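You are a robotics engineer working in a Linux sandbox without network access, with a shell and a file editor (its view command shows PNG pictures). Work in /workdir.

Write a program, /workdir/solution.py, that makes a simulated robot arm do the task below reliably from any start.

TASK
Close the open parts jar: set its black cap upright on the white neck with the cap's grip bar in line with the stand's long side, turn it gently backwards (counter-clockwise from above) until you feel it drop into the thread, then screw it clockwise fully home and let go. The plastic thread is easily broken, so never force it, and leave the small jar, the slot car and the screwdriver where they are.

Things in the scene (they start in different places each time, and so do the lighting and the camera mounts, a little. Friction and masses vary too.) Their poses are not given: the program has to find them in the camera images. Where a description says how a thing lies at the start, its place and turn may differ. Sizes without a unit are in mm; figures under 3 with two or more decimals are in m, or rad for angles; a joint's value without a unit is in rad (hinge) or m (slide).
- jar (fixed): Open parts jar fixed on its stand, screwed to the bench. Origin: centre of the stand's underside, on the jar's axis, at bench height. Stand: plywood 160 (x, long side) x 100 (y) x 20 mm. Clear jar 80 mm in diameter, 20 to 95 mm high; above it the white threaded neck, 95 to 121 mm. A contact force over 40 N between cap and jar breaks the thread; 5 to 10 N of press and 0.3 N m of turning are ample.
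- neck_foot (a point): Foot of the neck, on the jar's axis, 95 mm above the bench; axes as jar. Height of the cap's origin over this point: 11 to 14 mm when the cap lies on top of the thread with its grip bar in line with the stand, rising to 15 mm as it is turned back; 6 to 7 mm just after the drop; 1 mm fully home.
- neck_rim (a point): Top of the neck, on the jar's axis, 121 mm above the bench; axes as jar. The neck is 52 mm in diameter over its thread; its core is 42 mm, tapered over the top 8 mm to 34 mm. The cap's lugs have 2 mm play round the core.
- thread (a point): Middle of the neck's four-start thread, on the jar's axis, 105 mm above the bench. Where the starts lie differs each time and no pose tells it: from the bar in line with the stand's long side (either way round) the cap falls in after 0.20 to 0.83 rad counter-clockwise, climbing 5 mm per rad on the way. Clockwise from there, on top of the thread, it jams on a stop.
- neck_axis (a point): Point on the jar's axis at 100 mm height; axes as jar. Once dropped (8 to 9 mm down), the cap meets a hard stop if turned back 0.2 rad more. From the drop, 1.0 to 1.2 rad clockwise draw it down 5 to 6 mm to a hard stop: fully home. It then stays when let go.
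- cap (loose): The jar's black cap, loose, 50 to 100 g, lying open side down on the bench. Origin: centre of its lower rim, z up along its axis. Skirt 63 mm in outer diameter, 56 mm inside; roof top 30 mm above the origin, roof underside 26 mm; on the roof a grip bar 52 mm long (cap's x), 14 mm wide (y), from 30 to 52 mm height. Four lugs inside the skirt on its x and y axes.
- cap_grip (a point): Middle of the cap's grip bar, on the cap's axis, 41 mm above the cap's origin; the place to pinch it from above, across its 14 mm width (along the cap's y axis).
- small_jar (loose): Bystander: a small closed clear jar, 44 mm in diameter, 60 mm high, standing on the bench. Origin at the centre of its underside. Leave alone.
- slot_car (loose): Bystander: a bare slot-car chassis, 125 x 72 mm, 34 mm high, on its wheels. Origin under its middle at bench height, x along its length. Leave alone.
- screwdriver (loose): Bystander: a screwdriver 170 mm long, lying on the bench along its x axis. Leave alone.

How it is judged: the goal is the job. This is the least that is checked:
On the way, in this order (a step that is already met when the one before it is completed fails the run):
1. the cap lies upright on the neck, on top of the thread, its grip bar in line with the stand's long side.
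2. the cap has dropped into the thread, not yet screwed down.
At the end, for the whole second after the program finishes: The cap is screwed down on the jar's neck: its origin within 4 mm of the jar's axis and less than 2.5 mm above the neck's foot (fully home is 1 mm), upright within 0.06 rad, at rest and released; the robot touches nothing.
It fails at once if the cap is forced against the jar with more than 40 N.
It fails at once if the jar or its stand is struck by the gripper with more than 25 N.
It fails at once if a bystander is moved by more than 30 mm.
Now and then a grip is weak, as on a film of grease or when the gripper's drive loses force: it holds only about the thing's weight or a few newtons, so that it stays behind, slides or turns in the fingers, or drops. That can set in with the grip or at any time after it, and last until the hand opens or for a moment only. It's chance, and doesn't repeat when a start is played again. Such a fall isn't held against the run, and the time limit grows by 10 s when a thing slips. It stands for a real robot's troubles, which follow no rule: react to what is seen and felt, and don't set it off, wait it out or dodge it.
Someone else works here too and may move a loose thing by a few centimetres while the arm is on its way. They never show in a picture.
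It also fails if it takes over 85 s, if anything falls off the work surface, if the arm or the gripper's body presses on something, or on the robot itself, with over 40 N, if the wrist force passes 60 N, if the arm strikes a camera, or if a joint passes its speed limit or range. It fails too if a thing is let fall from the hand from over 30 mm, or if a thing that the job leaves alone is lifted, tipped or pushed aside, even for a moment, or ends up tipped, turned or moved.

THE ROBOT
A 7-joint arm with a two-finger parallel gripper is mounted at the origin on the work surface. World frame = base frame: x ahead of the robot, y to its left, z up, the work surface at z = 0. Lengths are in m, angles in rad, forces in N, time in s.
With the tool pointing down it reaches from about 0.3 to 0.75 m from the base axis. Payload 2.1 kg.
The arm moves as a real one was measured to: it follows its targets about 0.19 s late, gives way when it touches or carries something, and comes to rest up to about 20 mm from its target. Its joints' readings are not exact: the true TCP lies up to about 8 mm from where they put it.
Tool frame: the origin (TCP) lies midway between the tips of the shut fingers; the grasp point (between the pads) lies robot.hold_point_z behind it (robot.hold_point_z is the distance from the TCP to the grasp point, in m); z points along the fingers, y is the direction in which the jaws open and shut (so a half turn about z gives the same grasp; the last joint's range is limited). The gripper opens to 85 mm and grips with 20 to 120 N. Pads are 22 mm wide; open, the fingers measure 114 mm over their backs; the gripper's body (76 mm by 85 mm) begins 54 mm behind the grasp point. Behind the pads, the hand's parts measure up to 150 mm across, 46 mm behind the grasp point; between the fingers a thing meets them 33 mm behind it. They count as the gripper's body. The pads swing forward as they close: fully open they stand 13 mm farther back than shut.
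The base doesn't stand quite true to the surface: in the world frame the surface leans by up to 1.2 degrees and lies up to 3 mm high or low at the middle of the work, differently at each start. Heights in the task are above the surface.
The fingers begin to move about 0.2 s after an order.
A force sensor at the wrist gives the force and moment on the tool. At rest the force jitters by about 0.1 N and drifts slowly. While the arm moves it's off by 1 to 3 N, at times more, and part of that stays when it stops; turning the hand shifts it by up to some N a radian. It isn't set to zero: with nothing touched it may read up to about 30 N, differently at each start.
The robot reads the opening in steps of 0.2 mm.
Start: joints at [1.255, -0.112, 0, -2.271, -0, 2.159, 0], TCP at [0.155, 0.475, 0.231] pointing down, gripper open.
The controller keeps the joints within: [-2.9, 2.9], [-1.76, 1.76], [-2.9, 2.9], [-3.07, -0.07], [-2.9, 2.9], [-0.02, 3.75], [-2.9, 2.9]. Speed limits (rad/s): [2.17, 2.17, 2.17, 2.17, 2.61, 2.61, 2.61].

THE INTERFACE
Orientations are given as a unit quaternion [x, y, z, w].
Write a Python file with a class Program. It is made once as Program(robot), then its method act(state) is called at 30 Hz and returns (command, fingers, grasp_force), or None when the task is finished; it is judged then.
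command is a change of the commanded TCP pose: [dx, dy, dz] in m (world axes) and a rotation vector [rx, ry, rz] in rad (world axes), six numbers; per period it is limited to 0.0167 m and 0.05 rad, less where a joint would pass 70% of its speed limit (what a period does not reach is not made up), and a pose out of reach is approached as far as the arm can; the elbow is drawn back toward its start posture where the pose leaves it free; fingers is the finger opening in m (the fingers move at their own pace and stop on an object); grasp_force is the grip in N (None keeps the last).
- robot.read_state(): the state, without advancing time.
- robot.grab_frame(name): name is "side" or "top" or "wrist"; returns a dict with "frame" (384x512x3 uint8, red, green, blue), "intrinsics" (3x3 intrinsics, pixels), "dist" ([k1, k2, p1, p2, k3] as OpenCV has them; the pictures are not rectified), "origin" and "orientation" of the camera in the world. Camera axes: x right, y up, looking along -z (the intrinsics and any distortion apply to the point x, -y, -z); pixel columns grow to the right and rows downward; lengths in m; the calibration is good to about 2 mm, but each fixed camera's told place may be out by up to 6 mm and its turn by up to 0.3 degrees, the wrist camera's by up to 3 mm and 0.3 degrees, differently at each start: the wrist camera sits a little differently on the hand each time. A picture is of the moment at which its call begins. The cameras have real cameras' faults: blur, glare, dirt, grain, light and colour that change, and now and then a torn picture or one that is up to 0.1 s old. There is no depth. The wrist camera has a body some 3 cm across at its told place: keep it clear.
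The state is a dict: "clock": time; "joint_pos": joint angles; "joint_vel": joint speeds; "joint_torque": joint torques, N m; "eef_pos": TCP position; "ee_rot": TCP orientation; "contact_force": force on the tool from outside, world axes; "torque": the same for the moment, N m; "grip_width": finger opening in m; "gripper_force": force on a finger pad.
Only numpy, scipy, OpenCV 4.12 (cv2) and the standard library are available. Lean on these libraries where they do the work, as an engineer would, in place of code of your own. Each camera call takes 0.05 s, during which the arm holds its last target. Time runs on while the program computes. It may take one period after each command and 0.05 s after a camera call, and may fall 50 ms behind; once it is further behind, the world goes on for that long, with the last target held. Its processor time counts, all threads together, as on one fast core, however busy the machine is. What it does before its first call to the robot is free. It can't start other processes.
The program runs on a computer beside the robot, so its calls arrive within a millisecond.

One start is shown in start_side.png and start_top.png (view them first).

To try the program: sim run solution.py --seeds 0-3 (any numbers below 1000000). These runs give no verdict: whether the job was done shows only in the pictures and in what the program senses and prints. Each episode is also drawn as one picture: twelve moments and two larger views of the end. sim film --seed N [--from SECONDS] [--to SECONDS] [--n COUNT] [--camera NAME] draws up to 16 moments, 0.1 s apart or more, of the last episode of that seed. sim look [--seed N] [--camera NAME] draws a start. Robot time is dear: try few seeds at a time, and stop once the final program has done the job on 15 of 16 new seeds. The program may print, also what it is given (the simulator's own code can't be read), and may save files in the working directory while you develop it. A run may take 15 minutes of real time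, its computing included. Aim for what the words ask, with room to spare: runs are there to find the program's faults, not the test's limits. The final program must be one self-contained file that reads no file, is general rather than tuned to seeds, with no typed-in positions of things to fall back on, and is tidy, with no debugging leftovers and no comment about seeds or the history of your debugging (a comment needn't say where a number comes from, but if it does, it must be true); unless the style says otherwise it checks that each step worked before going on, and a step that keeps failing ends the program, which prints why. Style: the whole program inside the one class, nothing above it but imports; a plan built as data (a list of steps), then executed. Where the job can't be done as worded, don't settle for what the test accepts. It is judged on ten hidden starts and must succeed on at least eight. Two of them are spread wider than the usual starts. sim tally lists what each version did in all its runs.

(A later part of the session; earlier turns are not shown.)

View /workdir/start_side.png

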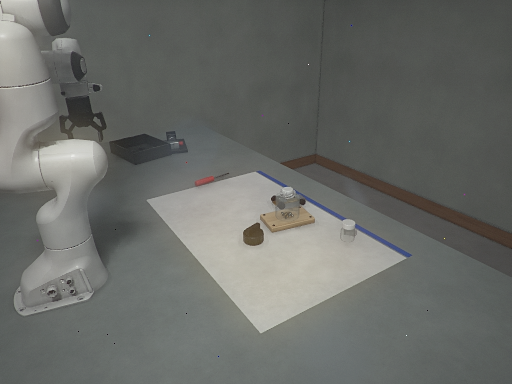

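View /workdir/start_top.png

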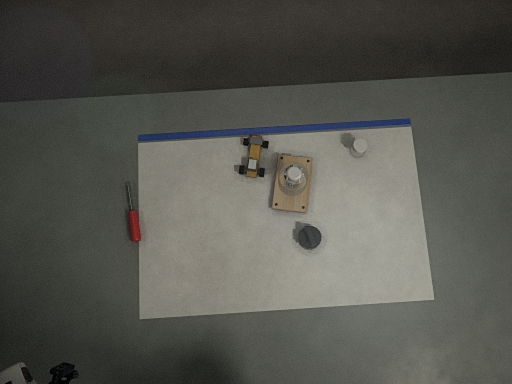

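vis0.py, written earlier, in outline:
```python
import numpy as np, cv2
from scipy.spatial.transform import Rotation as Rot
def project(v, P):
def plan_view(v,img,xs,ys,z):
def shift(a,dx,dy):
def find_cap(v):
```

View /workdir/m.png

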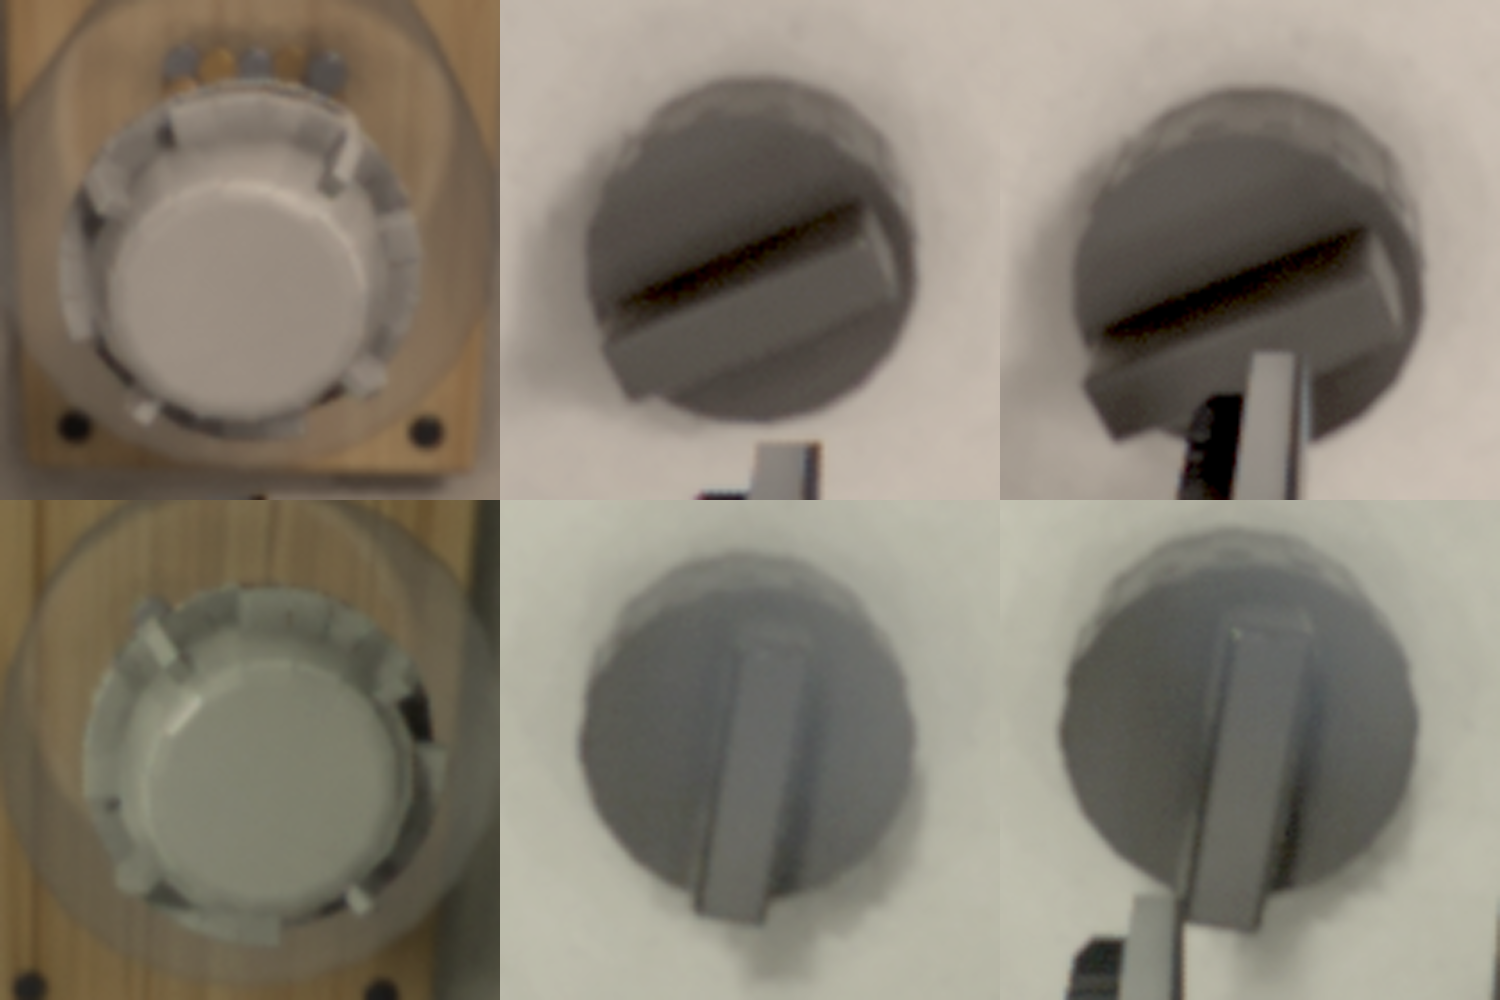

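```bash
cd /workdir; cat > a3.py <<'E'
import pickle,glob,numpy as np,cv2
from vis0 import *
from scipy.optimize import least_squares
np.set_printoptions(precision=4,suppress=True)
fs=sorted(glob.glob('data/p1*'))
def screws(v,j):
    S=.001;xs=j[0]+np.arange(-.12,.12,S);ys=j[1]+np.arange(-.12,.12,S)
    L=np.log(v['frame'].astype(np.float32).mean(2)+8)
    g=plan_view(v,L,xs,ys,.02)
    spot=cv2.GaussianBlur(cv2.morphologyEx(g,cv2.MORPH_BLACKHAT,cv2.getStructuringElement(cv2.MORPH_ELLIPSE,(15,15))),(0,0),2)
    best=(0,)
    for a in j[2]+np.arange(-.2,.2,.02):
        R=np.array([[np.cos(a),-np.sin(a)],[np.sin(a),np.cos(a)]])
        o=[R@[i*.068,k*.038] for i in(-1,1) for k in(-1,1)]
        sp=np.sort([shift(spot,*(q/S)) for q in o],0)[:2].sum(0)
        r,c=np.unravel_index(sp.argmax(),sp.shape)
        if sp.max()>best[0]: best=(sp.max(),np.array(o)+[xs[c],ys[r]],a)
    uv=project(v,np.c_[best[1],[.02]*4])
    bh=cv2.morphologyEx(L,cv2.MORPH_BLACKHAT,cv2.getStructuringElement(cv2.MORPH_ELLIPSE,(17,17)))
    out=[]
    for p in uv:
        for _ in range(4):
            w=cv2.getRectSubPix(bh,(15,15),tuple(map(float,p))); w=np.maximum(w-.4*w[4:11,4:11].max(),0);yy,xx=np.mgrid[-7:8,-7:8]; w*=xx**2+yy**2<50
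            p=p+[(w*xx).sum()/w.sum(),(w*yy).sum()/w.sum()]
        out.append(p)
    return np.array(out),np.r_[best[1].mean(0),best[2]]
def pts(q,sx=.068,sy=.038):
    return Rot.from_euler('zxy',q[3:6]).apply([[i*sx,k*sy,.02] for i in(-1,1) for k in(-1,1)])+q[:3]
ims=[]
for f,j in zip(fs,([.63,-.0175,-.27],[.4075,.1025,-.37])):
    P=pickle.load(open(f,'rb'))[1]
    obs=[]
    for k in (1,2,3,4):
        v=P[k][1];uv,g=screws(v,j)
        r=least_squares(lambda q:(project(v,pts(np.r_[q,0,0]))-uv).ravel(),[*g[:2],0,g[2]]); 
        r2=least_squares(lambda q:(project(v,pts(q))-uv).ravel(),[*g[:2],0,g[2],0,0]); 
        print(k,r.x,np.abs(r.fun).max().round(2),r2.x,np.abs(r2.fun).max().round(2))
        if k!=2: obs.append((v,uv))
        if k>=3:
            im=cv2.resize(v['frame'][...,::-1],None,fx=3,fy=3,interpolation=cv2.INTER_CUBIC); q=r.x
            a=np.linspace(0,6.283,50)
            for rad,z in((.017,.121),(.04,.095),(.026,.105)):
                for p in project(v,np.c_[rad*np.cos(a),rad*np.sin(a),z+0*a]+q[:3]): cv2.circle(im,tuple(np.round(p*3+1).astype(int)),1,(0,0,255),-1)
            cv2.polylines(im,[np.round(project(v,pts(np.r_[q,0,0],.08,.05))[[0,1,3,2]]*3+1).astype(np.int32)],True,(255,0,0))
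            c=(uv.mean(0)*3).astype(int); ims.append(cv2.getRectSubPix(im,(700,700),tuple(map(float,c))))
    r=least_squares(lambda q:np.concatenate([(project(v,pts(q,*q[6:]))-uv).ravel() for v,uv in obs]),[*j[:2],0,j[2],0,0,.068,.038]);print(r.x,r.fun.round(1))
cv2.imwrite('m.png',np.vstack([np.hstack(ims[:2]),np.hstack(ims[2:])]))
E
python3 a3.py
```

View /workdir/m.png

```text
1 [ 0.6348 -0.0277  0.0051 -0.2994] 0.37 [ 0.6347 -0.028   0.0052 -0.3007 -0.017   0.0067] 0.3
2 [ 0.7208 -0.1064  0.0054 -0.4865] 4.7 [ 0.7259 -0.1079 -0.0007 -0.4747  0.049  -0.0762] 3.51
3 [ 0.6349 -0.0268  0.004  -0.298 ] 0.09 [ 0.6348 -0.0268  0.0042 -0.2982 -0.0018  0.0045] 0.01
4 [ 0.6361 -0.0257  0.0038 -0.2978] 0.1 [ 0.636  -0.0257  0.004  -0.2973  0.0013  0.0063] 0.03
[ 0.6343 -0.0266  0.0084 -0.2989 -0.0103 -0.0083  0.0668  0.0375] [ 1.1  0.6  0.8  0.5  1.3 -0.   0.7  0.3  0.2  0.6  0.   0.7 -0.2  0.7
  0.2  0.6 -0.  -1.5 -0.2 -1.3 -0.5 -1.1  0.  -0.8]
1 [ 0.4228  0.101  -0.0005 -0.3953] 0.3 [ 0.4232  0.1009 -0.0018 -0.3966 -0.0123 -0.0152] 0.04
2 [ 0.4233  0.1022 -0.0003 -0.3802] 2.53 [ 0.4249  0.1034 -0.0027 -0.3779  0.0705 -0.0663] 2.14
3 [ 0.4231  0.1012 -0.0016 -0.3942] 0.36 [ 0.4233  0.1012 -0.0023 -0.3955 -0.0089 -0.0193] 0.12
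4 [ 0.4223  0.1028 -0.0018 -0.3926] 0.24 [ 0.4224  0.1027 -0.0019 -0.3948 -0.0071 -0.0111] 0.16
[ 0.4214  0.1012  0.0057 -0.3962 -0.012  -0.0211  0.0662  0.0371] [ 0.2  0.5 -0.1  0.5  0.3 -0.   0.1  0.  -0.1 -0.8  0.1 -0.6 -0.1 -0.3
 -0.  -0.3 -0.2  0.  -0.4  0.3 -0.1  0.2 -0.1  0.4]
```

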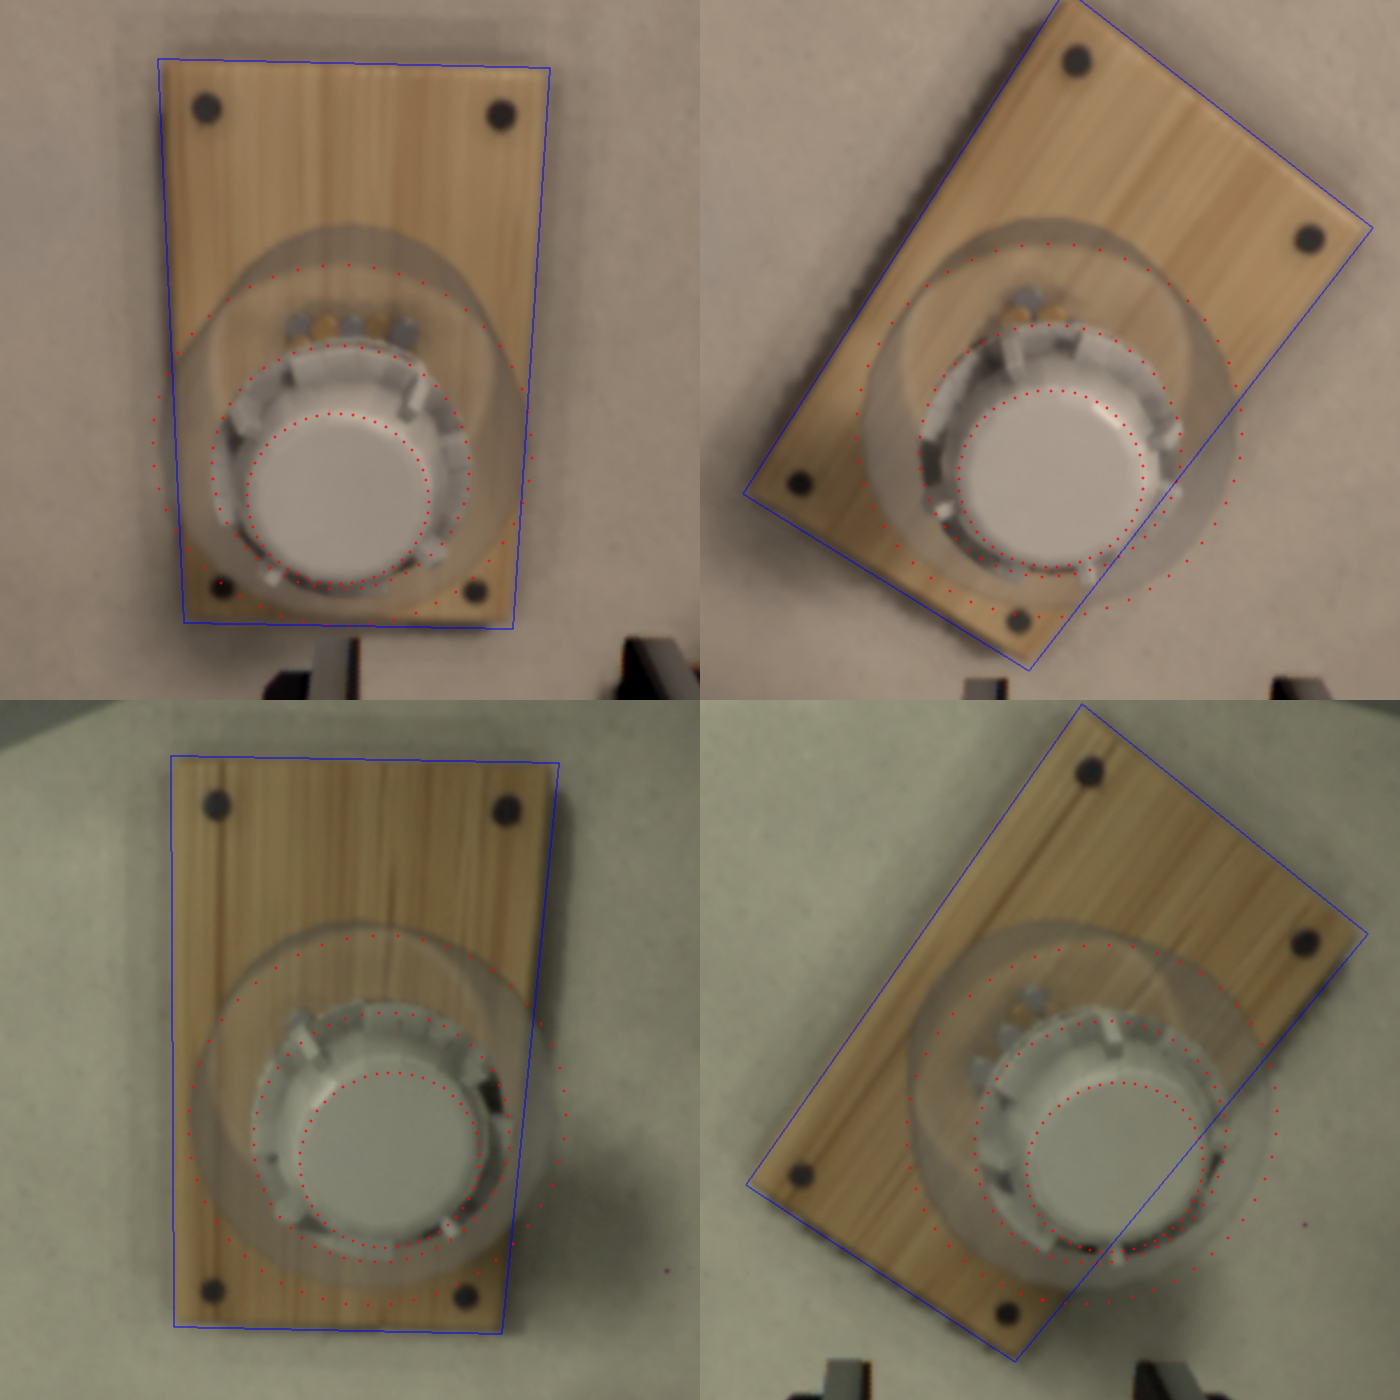

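```bash
cd /workdir; cat > solution.py <<'E'
from collections import deque

import cv2
import numpy as np
from scipy.optimize import least_squares
from scipy.spatial.transform import Rotation as Rot


class Program:
    """Picks up the cap, sets it on the jar's neck, backs it into the thread and screws it home."""

    class Setback(Exception):
        """A step's check failed; `resume` names the step to go on from (default: the plan's)."""

        def __init__(self, why, resume=None):
            super().__init__(why)
            self.resume = resume

    # Geometry (m). The stand's screw heads are its landmarks.
    SCREWS = np.array([[i * 0.068, j * 0.038, 0.020] for i in (-1, 1) for j in (-1, 1)])
    NECK_FOOT, NECK_RIM = 0.095, 0.121
    CAP_RADIUS, CAP_ROOF, BAR_TOP, BAR_LENGTH, BAR_WIDTH = 0.0315, 0.030, 0.052, 0.052, 0.014
    # Arm and hand.
    DT, LAG = 1 / 30, 0.19
    OPEN, STRADDLE, GRIP_FORCE = 0.085, 0.032, 40.0
    PRESS = 6.0
    MAX_TRIES = 4

    def __init__(self, robot):
        self.robot = robot
        self.state = None
        self.fingers = self.OPEN
        self.goal_pos = self.goal_rot = None
        self.recent_goals = deque(maxlen=round(self.LAG / self.DT))
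        self.recent_wrenches = deque(maxlen=8)
        self.free_samples = []
        self.wrench_zero, self.wrench_slope = np.zeros(6), np.zeros(6)
        self.jar = self.cap = None
        self.held = None
        # Each entry: name, action, the step to go back to if its check fails.
        self.plan = [
            ("survey", self.survey, "survey"),
            ("measure jar", self.measure_jar, "survey"),
            ("find cap", self.find_cap, "find cap"),
            ("grip cap", self.grip_cap, "find cap"),
            ("carry cap", self.carry_cap, "find cap"),
            ("seat cap", self.seat_cap, "find cap"),
            ("turn back", self.turn_back, "find cap"),
            ("screw home", self.screw_home, "find cap"),
            ("let go", self.let_go, "let go"),
        ]
        self.commands = self.execute()

    def act(self, state):
        self.state = state
        self.recent_wrenches.append(np.r_[state["contact_force"], state["torque"], self.yaw])
        command = next(self.commands, None)
        return None if command is None else (command, self.fingers, self.GRIP_FORCE)

    def execute(self):
        self.goal_here()
        names = [name for name, _, _ in self.plan]
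        failures = dict.fromkeys(names, 0)
        index = 0
        while index < len(self.plan):
            name, action, fallback = self.plan[index]
            self.note("step", name)
            try:
                yield from action()
                index += 1
            except self.Setback as setback:
                failures[name] += 1
                print(f"{self.state['clock']:.1f} s, {name}: {setback}")
                return

    def note(self, *a):
        pass

    # ---- steps ----

    def survey(self):
        for _ in range(3):
            view = self.look("top")
            stand, stand_score = self.search_stand(view, (0.53, 0.0), (0.33, 0.52), 0.0025,
                                                   np.arange(-np.pi / 2, np.pi / 2, 0.07))
            cap, cap_score = self.search_disc(view, (0.53, 0.0), (0.33, 0.52), 0.0)
            self.note("survey", stand, stand_score, cap, cap_score)
            if stand_score > 0.35 and cap_score > 0.22:
                self.jar = np.array([stand[0], stand[1], 0.0, stand[2], 0.0, 0.0])
                self.cap = np.array([cap[0], cap[1], 0.0, 0.0])
                return
            yield from self.wait(0.2)
        raise self.Setback("the top camera does not show the stand and the cap")

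    def measure_jar(self):
        sightings = []
        for turn in (0.5, 0.0):
            yaw = self.jar[3] + turn
            yield from self.move(self.viewpoint(self.jar, yaw, 0.05, 0.18), self.down(yaw), 0.006, learn=True)
            for _ in range(2):
                yield from self.wait(0.12, learn=True)
                view = self.look("wrist")
                pixels = self.find_screws(view)
                if pixels is not None:
                    sightings.append((view, pixels))
        poses = [self.fit_stand(*s) for s in sightings]
        self.note("jar", poses)
        poses = [p for p in poses if p is not None]
        if len(poses) < 2:
            raise self.Setback("the stand's screws were not made out")
        self.jar = np.median(poses, axis=0)

    def find_cap(self):
        self.fingers = self.OPEN
        yaw = np.arctan2(self.cap[1], self.cap[0])
        yield from self.move(self.viewpoint(self.cap, yaw, 0.01, 0.17), self.down(yaw), 0.01, learn=True)
        self.cap = yield from self.sight_cap(0.09)

    def grip_cap(self):
        for height in (0.11, 0.072):
            yaw = self.nearest_bar_yaw(self.cap[3], self.yaw)
            yield from self.move(self.cap[:3] + [0, 0, height], self.down(yaw), 0.003, learn=True)
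            self.cap = yield from self.sight_cap(0.06)
        yaw = self.nearest_bar_yaw(self.cap[3], self.yaw)
        self.fingers = self.STRADDLE
        yield from self.move(self.cap[:3] + [0, 0, 0.064], self.down(yaw), 0.002)
        yield from self.wait(0.2)
        self.tare()
        yield from self.feel_down(self.cap[2] + self.CAP_ROOF - 0.012, 3.0, 0.02)
        self.note("touch", self.pos - self.cap[:3])
        self.fingers = 0.0
        for _ in range(27):
            yield from self.comply(2.5)
        self.note("width", self.state["grip_width"], self.state["gripper_force"], self.pos - self.cap[:3])
        if abs(self.state["grip_width"] - self.BAR_WIDTH) > 0.003:
            raise self.Setback("the fingers did not close on the bar")
        self.held = np.array([0, 0, self.CAP_ROOF])
        self.held = self.cap_in_hand()

    def carry_cap(self):
        self.goal_here()
        height = self.jar[2] + self.NECK_RIM + 0.016 + self.CAP_ROOF
        yield from self.move(np.r_[self.pos[:2], height], self.goal_rot, 0.01)
        self.cap_in_hand()
        yield from self.move(*self.hand_on_neck(0.040, 0.02), 0.002)
        self.held = self.cap_in_hand()

    def seat_cap(self):
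        yield from self.move(*self.hand_on_neck(0.034, 0.02), 0.0012)
        self.tare()
        yield from self.feel_down(self.hand_on_neck(0.0, 0.0)[0][2], 3.5, 0.012)
        self.note("seat touch", self.cap_place())
        for _ in range(40):
            yield from self.comply(self.PRESS)
        self.note("seated", self.cap_place())
        self.cap_in_hand()

    def turn_back(self):
        top = self.pos[2]
        while self.pos[2] > top - 0.004:
            top = max(top, self.pos[2])
            if self.turned() > 1.1 or self.wrench()[5] < -0.35:
                raise self.Setback("no drop")
            yield from self.comply(self.PRESS, 0.12 if self.wrench()[2] > 2 else 0.03)
        self.note("drop", self.cap_place(), self.turned())
        for _ in range(30):
            yield from self.comply(self.PRESS)
        self.note("dropped", self.cap_place(), self.turned())
        self.drop_turn = self.turned()
        self.cap_in_hand()

    def screw_home(self):
        while self.wrench()[5] < 0.3:
            done = self.drop_turn - self.turned()
            if done > 1.5:
                raise self.Setback("no stop")
            yield from self.comply(self.PRESS, -0.25 if done < 0.75 else -0.07)
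        self.note("stop", self.cap_place(), self.turned(), self.drop_turn - self.turned())
        for _ in range(20):
            yield from self.comply(self.PRESS, 0.4 * (self.wrench()[5] - 0.2))
        self.note("home", self.cap_place(), self.turned())
        self.cap_in_hand()

    def let_go(self):
        self.fingers = self.STRADDLE
        for _ in range(15):
            yield from self.comply(0.0)
        self.goal_here()
        yield from self.move(self.pos + [0, 0, 0.04], self.goal_rot, 0.01)
        self.fingers = self.OPEN
        yield from self.wait(0.6)
        self.cap = np.r_[self.jar[:2], self.jar[2] + self.NECK_FOOT, 0]
        self.cap = yield from self.sight_cap(0.02)

    # ---- frames ----

    @property
    def pos(self):
        return np.array(self.state["eef_pos"])

    @property
    def rot(self):
        return Rot.from_quat(self.state["ee_rot"])

    @property
    def yaw(self):
        x = self.rot.apply([1, 0, 0])
        return np.arctan2(x[1], x[0])

    @staticmethod
    def frame(yaw, tilt=(0.0, 0.0)):
        return Rot.from_rotvec([tilt[0], tilt[1], 0.0]) * Rot.from_rotvec([0.0, 0.0, yaw])

    def down(self, yaw):
        """The hand's orientation, square to the bench."""
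        return self.frame(yaw, self.jar[4:]) * Rot.from_rotvec([np.pi, 0.0, 0.0])

    @staticmethod
    def nearest_bar_yaw(bar_yaw, near):
        return near + (bar_yaw - near + np.pi / 2) % np.pi - np.pi / 2

    @staticmethod
    def viewpoint(thing, yaw, beyond, height):
        return thing[:3] + [beyond * np.cos(yaw), beyond * np.sin(yaw), height]

    def on_axis(self, height):
        """The point of the jar's axis `height` above the neck's foot."""
        return self.jar[:3] + self.frame(0.0, self.jar[4:]).apply([0, 0, self.NECK_FOOT + height])

    def hand_on_neck(self, height, turn):
        rot = self.down(self.jar[3] + turn)
        return self.on_axis(height) - rot.apply(self.held), rot

    def cap_place(self):
        """The held cap's origin, from the neck's foot."""
        return self.pos + self.rot.apply(self.held) - self.on_axis(0.0)

    def turned(self):
        return self.yaw - self.jar[3]

    # ---- touch ----

    def tare(self):
        samples = np.array(self.free_samples)
        self.wrench_slope = np.polyfit(samples[:, 6], samples[:, :6], 1)[0]
        recent = np.mean(self.recent_wrenches, axis=0)
        self.wrench_zero = recent[:6] - self.wrench_slope * recent[6]

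    def wrench(self):
        recent = np.mean(list(self.recent_wrenches)[-2:], axis=0)
        return recent[:6] - self.wrench_zero - self.wrench_slope * recent[6]

    def feel_down(self, lowest, force, speed):
        while self.wrench()[2] < force:
            if self.pos[2] < lowest:
                raise self.Setback("felt nothing where the surface should be")
            yield from self.follow(self.goal_pos - [0, 0, speed * self.DT], self.goal_rot)

    def comply(self, press, spin=0.0):
        wrench = self.wrench()
        sideways = wrench[:2] - np.clip(wrench[:2], -1.0, 1.0)
        velocity = np.clip(np.r_[0.0015 * sideways, 0.002 * (wrench[2] - press)], -0.015, 0.02)
        tilt = (self.down(self.yaw) * self.rot.inv()).as_rotvec()
        omega = 0.5 * tilt + spin * self.frame(0.0, self.jar[4:]).apply([0, 0, 1])
        if self.held is not None:
            velocity -= np.cross(omega, self.rot.apply(self.held))
        yield np.r_[velocity, omega] * self.DT

    # ---- motion ----

    def goal_here(self):
        self.goal_pos, self.goal_rot = self.pos, self.down(self.yaw) if self.jar is not None else self.rot
        self.recent_goals.clear()

    def follow(self, pos, rot, learn=False):
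        """One period: passes on the goal's change and trims away what the arm falls short by."""
        command = np.r_[pos - self.goal_pos, (rot * self.goal_rot.inv()).as_rotvec()]
        self.goal_pos, self.goal_rot = pos, rot
        self.recent_goals.append((pos, rot))
        due_pos, due_rot = self.recent_goals[0]
        if np.linalg.norm(pos - due_pos) < 0.012 and (rot * due_rot.inv()).magnitude() < 0.05:
            error = np.r_[due_pos - self.pos, (due_rot * self.rot.inv()).as_rotvec()]
            command += 2.5 * self.DT * error
        if learn:
            self.free_samples.append(self.recent_wrenches[-1])
        yield command

    def wait(self, seconds, learn=False):
        for _ in range(round(seconds / self.DT)):
            yield from self.follow(self.goal_pos, self.goal_rot, learn)

    def move(self, pos, rot, tolerance, learn=False):
        start_pos, start_rot = self.goal_pos, self.goal_rot
        turn = (rot * start_rot.inv()).as_rotvec()
        distance, angle = np.linalg.norm(pos - start_pos), np.linalg.norm(turn)
        periods = int(max(distance / 0.26, 3.2 * distance ** 0.5, angle / 0.8, 0.3) / self.DT)
        for share in (1 - np.cos(np.pi * np.arange(1, periods + 1) / periods)) / 2:
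            yield from self.follow(start_pos + share * (pos - start_pos),
                                   Rot.from_rotvec(share * turn) * start_rot, learn)
        for _ in range(60):
            yield from self.follow(pos, rot, learn)
            if (np.linalg.norm(pos - self.pos) < tolerance and (rot * self.rot.inv()).magnitude() < 5 * tolerance
                    and np.abs(self.state["joint_vel"]).max() < 0.04):
                return

    # ---- sight ----

    def look(self, camera):
        view = dict(self.robot.grab_frame(camera))
        view["axes"] = Rot.from_quat(view["orientation"]).as_matrix() * [1, -1, -1]
        view["log"] = np.log(view["frame"].astype(np.float32) + 8)
        view["grey"] = view["log"].mean(axis=2)
        return view

    @staticmethod
    def project(view, points):
        local = (points - view["origin"]) @ view["axes"]
        x, y = np.moveaxis(local[..., :2] / np.maximum(local[..., 2:], 1e-3), -1, 0)
        k1, k2, p1, p2, k3 = view["dist"]
        r2 = x * x + y * y
        radial = 1 + r2 * (k1 + r2 * (k2 + r2 * k3))
        bent = np.stack([x * radial + 2 * p1 * x * y + p2 * (r2 + 2 * x * x),
                         y * radial + p1 * (r2 + 2 * y * y) + 2 * p2 * x * y], axis=-1)
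        intrinsics = np.asarray(view["intrinsics"])
        return bent * np.diag(intrinsics)[:2] + intrinsics[:2, 2]

    @staticmethod
    def sample(image, pixels):
        return cv2.remap(image, pixels.astype(np.float32), None, cv2.INTER_LINEAR, borderMode=cv2.BORDER_REPLICATE)

    def plan_view(self, view, image, centre, reach, height, cell):
        """The picture redrawn on a level plane, and each cell's place in the world."""
        xs, ys = (c + np.arange(-r, r, cell) for c, r in zip(centre, reach))
        grid = np.stack(np.meshgrid(xs, ys, [height]), axis=-1)[:, :, 0]
        return self.sample(image, self.project(view, grid)), grid

    @staticmethod
    def shifted(image, offset):
        matrix = np.float32([[1, 0, -offset[0]], [0, 1, -offset[1]]])
        return cv2.warpAffine(image, matrix, image.shape[::-1], borderMode=cv2.BORDER_REPLICATE)

    @staticmethod
    def dark_spots(image, size):
        return cv2.morphologyEx(image, cv2.MORPH_BLACKHAT, cv2.getStructuringElement(cv2.MORPH_ELLIPSE, (size, size)))

    def search_stand(self, view, centre, reach, cell, yaws):
        """Best (x, y, yaw) for four dark screw heads on a rectangle warmer in colour than its surround."""
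        plan, grid = self.plan_view(view, view["log"], centre, reach, self.SCREWS[0, 2], cell)
        spots = self.dark_spots(cv2.GaussianBlur(plan.mean(axis=2), (0, 0), 0.002 / cell), int(0.009 / cell) * 2 + 1)
        spots = cv2.GaussianBlur(cv2.dilate(np.minimum(spots, 0.4), np.ones((3, 3))), (0, 0), 0.002 / cell)
        warmth = cv2.GaussianBlur(plan[..., 0] - plan[..., 2], (0, 0), 0.004 / cell)
        sides = [((i * 0.070, j * 0.018, 0), (i * 0.092, j * 0.018, 0)) for i in (-1, 1) for j in (-1, 1)]
        sides += [((i * 0.045, j * 0.040, 0), (i * 0.045, j * 0.062, 0)) for i in (-1, 1) for j in (-1, 1)]
        best, best_score = None, -np.inf
        for yaw in yaws:
            to_cells = self.frame(yaw).as_matrix() / cell
            score = np.min([self.shifted(spots, to_cells @ screw) for screw in self.SCREWS], axis=0)
            for inside, outside in sides:
                step = self.shifted(warmth, to_cells @ inside) - self.shifted(warmth, to_cells @ outside)
                score += np.clip(step, -0.1, 0.15) / 4
            _, peak, _, (column, row) = cv2.minMaxLoc(score)
            if peak > best_score:
                best, best_score = np.r_[grid[row, column, :2], yaw], peak
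        return best, best_score

    def find_screws(self, view):
        """The pixels of the stand's four screw heads."""
        (x, y, yaw), score = self.search_stand(view, self.jar[:2], (0.125, 0.125), 0.0015,
                                               self.jar[3] + np.arange(-0.15, 0.16, 0.03))
        if score < 0.25:
            return None
        spots = self.dark_spots(view["grey"], 17)
        offsets = np.stack(np.meshgrid(np.arange(-7, 8), np.arange(-7, 8)), axis=-1)
        radius = np.linalg.norm(offsets, axis=-1)
        pixels = self.project(view, self.frame(yaw).apply(self.SCREWS) + [x, y, 0])
        for pixel in pixels:
            for _ in range(5):
                patch = self.sample(spots, pixel + offsets)
                weight = np.maximum(patch - 0.5 * patch[radius < 4].max(), 0) * (radius < 7) + 1e-9
                pixel += np.tensordot(weight, offsets) / weight.sum()
        return pixels

    def fit_stand(self, view, pixels):
        """The stand's (x, y, z, yaw, tilt about x, tilt about y) from its screw heads, or None."""
        def misfit(pose):
            screws = self.frame(pose[3], pose[4:]).apply(self.SCREWS) + pose[:3]
            return np.r_[(self.project(view, screws) - pixels).ravel(), 0.12 * pose[4:] / 0.015]

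        fit = least_squares(misfit, self.jar, x_scale=0.01)
        self.note("stand fit", fit.x, np.abs(fit.fun[:8]).max())
        return fit.x if np.abs(fit.fun[:8]).max() < 0.8 and abs(fit.x[2]) < 0.025 else None

    def search_disc(self, view, centre, reach, height):
        """Best (x, y) for a dark disc of the cap's size standing at `height`."""
        cell = 0.0025
        plan, grid = self.plan_view(view, view["grey"], centre, reach, height + 0.024, cell)
        plan = cv2.GaussianBlur(plan, (0, 0), 1.0)
        contrasts = []
        for angle in np.arange(16) * np.pi / 8:
            ray = np.array([np.cos(angle), np.sin(angle)]) / cell
            inside = np.maximum(self.shifted(plan, 0.025 * ray), self.shifted(plan, 0.012 * ray))
            contrasts.append(self.shifted(plan, 0.041 * ray) - inside)
        _, peak, _, (column, row) = cv2.minMaxLoc(np.sort(contrasts, axis=0)[1:8].mean(axis=0))
        return grid[row, column, :2], peak

    def cap_outline(self, view, origin, rot, angles):
        """Points of the skirt's outline, from the cap's origin, and their outward normals."""
        normals = rot.apply(np.c_[np.cos(angles), np.sin(angles), np.zeros_like(angles)])
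        facing = normals @ (view["origin"] - origin) > self.CAP_RADIUS
        return self.CAP_RADIUS * normals + np.outer(~facing, rot.apply([0, 0, self.CAP_ROOF])), normals

    def image_normals(self, view, points, tangents, outwards):
        pixels = self.project(view, points)
        along = self.project(view, points + 1e-4 * tangents) - pixels
        across = along[:, ::-1] * [1, -1] / np.linalg.norm(along, axis=1, keepdims=True)
        side = np.sign(np.sum(across * (self.project(view, points + 1e-4 * outwards) - pixels), axis=1))
        return pixels, across * side[:, None]

    def fit_outline(self, view, origin, rot, angles, height_spread):
        """Fits the skirt's outline to dark-to-light edges. Gives the origin and the share of it that fits."""
        image = cv2.GaussianBlur(np.exp(0.7 * view["grey"]), (0, 0), 0.8)
        axis, start = rot.apply([0, 0, 1]), origin
        for reach in (14, 7, 4):
            points, normals = self.cap_outline(view, origin, rot, angles)
            pixels, across = self.image_normals(view, origin + points, np.cross(axis, normals), normals)
            steps = np.arange(-reach, reach + 0.1, 0.25)
            profile = self.sample(image, pixels[:, None] + steps[:, None] * across[:, None])
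            rise = profile[:, 8:] - profile[:, :-8]
            edges = pixels + steps[4:-4][rise.argmax(axis=1), None] * across
            clear = rise.max(axis=1) > 0.04 * profile.min(axis=1)

            def misfit(place):
                gaps = np.sum((self.project(view, place + points) - edges) * across, axis=1)
                return np.r_[gaps * clear, (place - start) @ axis / height_spread]

            fit = least_squares(misfit, origin, x_scale=0.001, loss="cauchy", f_scale=reach / 6, max_nfev=15)
            origin = fit.x
        return origin, np.mean(clear & (np.abs(fit.fun[:-1]) < 1.2))

    def find_bar(self, view, origin):
        """The bar's yaw, from the straight edges on the cap's roof, and how clearly it stands out."""
        image = cv2.GaussianBlur(view["grey"], (0, 0), 0.7)
        yaws = np.arange(0, np.pi, 0.015)
        along = np.c_[np.cos(yaws), np.sin(yaws), np.zeros_like(yaws)]
        across = np.cross([0, 0, 1], along)
        lengths = np.linspace(-0.45, 0.45, 24) * self.BAR_LENGTH
        camera_side = across @ (view["origin"] - origin)
        score = np.zeros_like(yaws)
        for side in (-1, 1):
            for height, seen in ((self.BAR_TOP, 1.0), (self.CAP_ROOF, side * camera_side > self.BAR_WIDTH / 2)):
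                offsets = side * self.BAR_WIDTH / 2 + np.linspace(-0.002, 0.002, 9)
                points = (origin + [0, 0, height] + offsets[:, None, None] * across[:, None, None]
                          + lengths[:, None] * along[:, None, None])
                strips = self.sample(image, self.project(view, points).reshape(len(yaws), -1, 2))
                strips = strips.reshape(len(yaws), len(offsets), len(lengths))
                step = np.clip(strips[:, 3:] - strips[:, :-3], -0.15, 0.15)
                score += seen * np.abs(step.mean(axis=2)).max(axis=1)
        best = yaws[score.argmax()]
        apart = np.abs(self.nearest_bar_yaw(yaws, best) - best)
        weight = np.maximum(score - 0.8 * score.max(), 0) * (apart < 0.2)
        return np.average(self.nearest_bar_yaw(yaws, best), weights=weight), score.max() / score[apart > 0.35].max()

    def locate_cap(self, view, guess, reach):
        place, contrast = self.search_disc(view, guess[:2], (reach + 0.045,) * 2, guess[2])
        origin, fitting = self.fit_outline(view, np.r_[place, guess[2]], self.frame(0.0, self.jar[4:]),
                                           np.arange(72) * np.pi / 36, 0.004)
        yaw, clarity = self.find_bar(view, origin)
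        self.note("cap", origin, yaw, contrast, fitting, clarity)
        return np.r_[origin, yaw] if contrast > 0.12 and fitting > 0.55 else None

    def sight_cap(self, reach):
        for _ in range(3):
            pose = self.locate_cap(self.look("wrist"), self.cap, reach)
            if pose is not None:
                return pose
            yield from self.wait(0.15)
        raise self.Setback("the cap is not in sight")

    def cap_in_hand(self):
        view = self.look("wrist")
        upright = self.rot * Rot.from_rotvec([np.pi, 0.0, 0.0])
        origin, fitting = self.fit_outline(view, self.pos + self.rot.apply(self.held), upright,
                                           np.pi + np.linspace(-1.3, 1.3, 50), 0.0005)
        held = self.rot.inv().apply(origin - self.pos)
        self.note("held", held, fitting)
        return held
E
cat > dev_tail.py <<'E'


import pickle, time
Base = Program
class Program(Base):
    def __init__(self, robot):
        super().__init__(robot)
        self.L=[]; self.V=[]; self.N=[]
        np.set_printoptions(precision=4,suppress=True,linewidth=200)
    def note(self,*a):
        self.N.append((self.state['clock'],a))
        print('%.1f'%self.state['clock'],*[round(float(x),4) if isinstance(x,(float,np.floating)) else x for x in a])
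    def look(self,c):
        v=super().look(c)
        self.V.append((c,{k:v[k] for k in('frame','intrinsics','dist','origin','orientation')},self.state,self.jar,self.cap,self.held))
        return v
    def act(self,st):
        try: out=super().act(st)
        except Exception:
            import traceback; print(traceback.format_exc()); out=None
        if out is None or st['clock']>83:
            pickle.dump(dict(L=self.L,V=self.V,N=self.N),open('data/r_%d.pkl'%time.time_ns(),'wb')); return None
        self.L.append((st,out[0].copy(),out[1],self.wrench(),self.goal_pos.copy(),self.goal_rot.as_quat()))
        return out
E
cat > t1.py <<'E'
import pickle,glob,numpy as np,time
from solution import *
np.set_printoptions(precision=4,suppress=True,linewidth=200)
class R:
    def grab_frame(s,n): return s.v
r=R();p=Program(r);p.note=print
for f in sorted(glob.glob('data/p1*')):
    P=pickle.load(open(f,'rb'))[1]
    r.v=P[0][1];t=time.time();list(p.survey());print(time.time()-t)
    for k in (1,3,4):
        r.v=P[k][1];v=p.look('');t=time.time();p.fit_stand(v,p.find_screws(v));print(time.time()-t)
    for k in (5,6,7,8,9):
        r.v=P[k][1];v=p.look('');t=time.time();p.locate_cap(v,p.cap,.06);print(time.time()-t)
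E
python3 t1.py
```

```text
survey [ 0.63   -0.0175 -0.3108] 0.6950718760490417 [ 0.4275 -0.15  ] 1.0367292165756226
1.3320562839508057
stand fit [ 0.6347 -0.028   0.0052 -0.3005 -0.0142  0.0059] 0.2859056833758018
0.1724240779876709
stand fit [ 0.6348 -0.0268  0.0042 -0.2982 -0.0012  0.0037] 0.016372633178718843
0.14382004737854004
stand fit [ 0.636  -0.0257  0.004  -0.2972  0.0017  0.0058] 0.028030345867890105
0.11584329605102539
cap [ 0.4338 -0.1587 -0.0005] 1.9879228170921126 1.1375303268432617 0.9027777777777778 3.894995647390783
0.07685375213623047
cap [ 0.4345 -0.1579 -0.0005] 3.108169608692335 0.827393651008606 0.7083333333333334 1.4109333764528607
0.07069015502929688
cap [ 0.4339 -0.1577  0.0001] 1.9294251946728436 1.0520371198654175 0.7638888888888888 1.969376155451157
0.0755774974822998
cap [ 0.4336 -0.1576  0.0004] 1.9976032968775435 0.976774275302887 0.8055555555555556 2.736625487468458
0.08980250358581543
cap [ 0.4337 -0.1577  0.    ] 2.001455246164076 1.0198242664337158 0.875 2.7421363103472807
0.09476947784423828
survey [ 0.4075  0.1025 -0.3808] 0.6030338406562805 [ 0.5225 -0.1925] 0.3206564486026764
1.5899534225463867
stand fit [ 0.4232  0.1009 -0.0017 -0.3963 -0.0097 -0.0143] 0.06253751559158616
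0.10645794868469238
stand fit [ 0.4233  0.1012 -0.0023 -0.3955 -0.0082 -0.0185] 0.13970458986008794
0.09625673294067383
stand fit [ 0.4224  0.1027 -0.0019 -0.3946 -0.0064 -0.0097] 0.16474559973717362
0.1019444465637207
cap [ 0.5337 -0.2005 -0.003 ] 3.022851738892327 0.8113671541213989 0.875 3.7924521689893815
0.07647037506103516
cap [ 0.5336 -0.2005 -0.0027] 3.004409006406694 0.790840744972229 0.7777777777777778 3.6816753673312714
0.0765841007232666
cap [ 0.5332 -0.2001 -0.0027] 2.981511161769067 0.8773121237754822 0.9027777777777778 3.274846659018566
0.07200860977172852
cap [ 0.5327 -0.2    -0.0021] 2.9593416770626186 0.9761190414428711 0.8888888888888888 2.4676965106233446
0.07270431518554688
cap [ 0.5328 -0.1999 -0.0022] 2.932962116099583 0.9600902199745178 0.8611111111111112 2.732744444764992
0.08644843101501465
```

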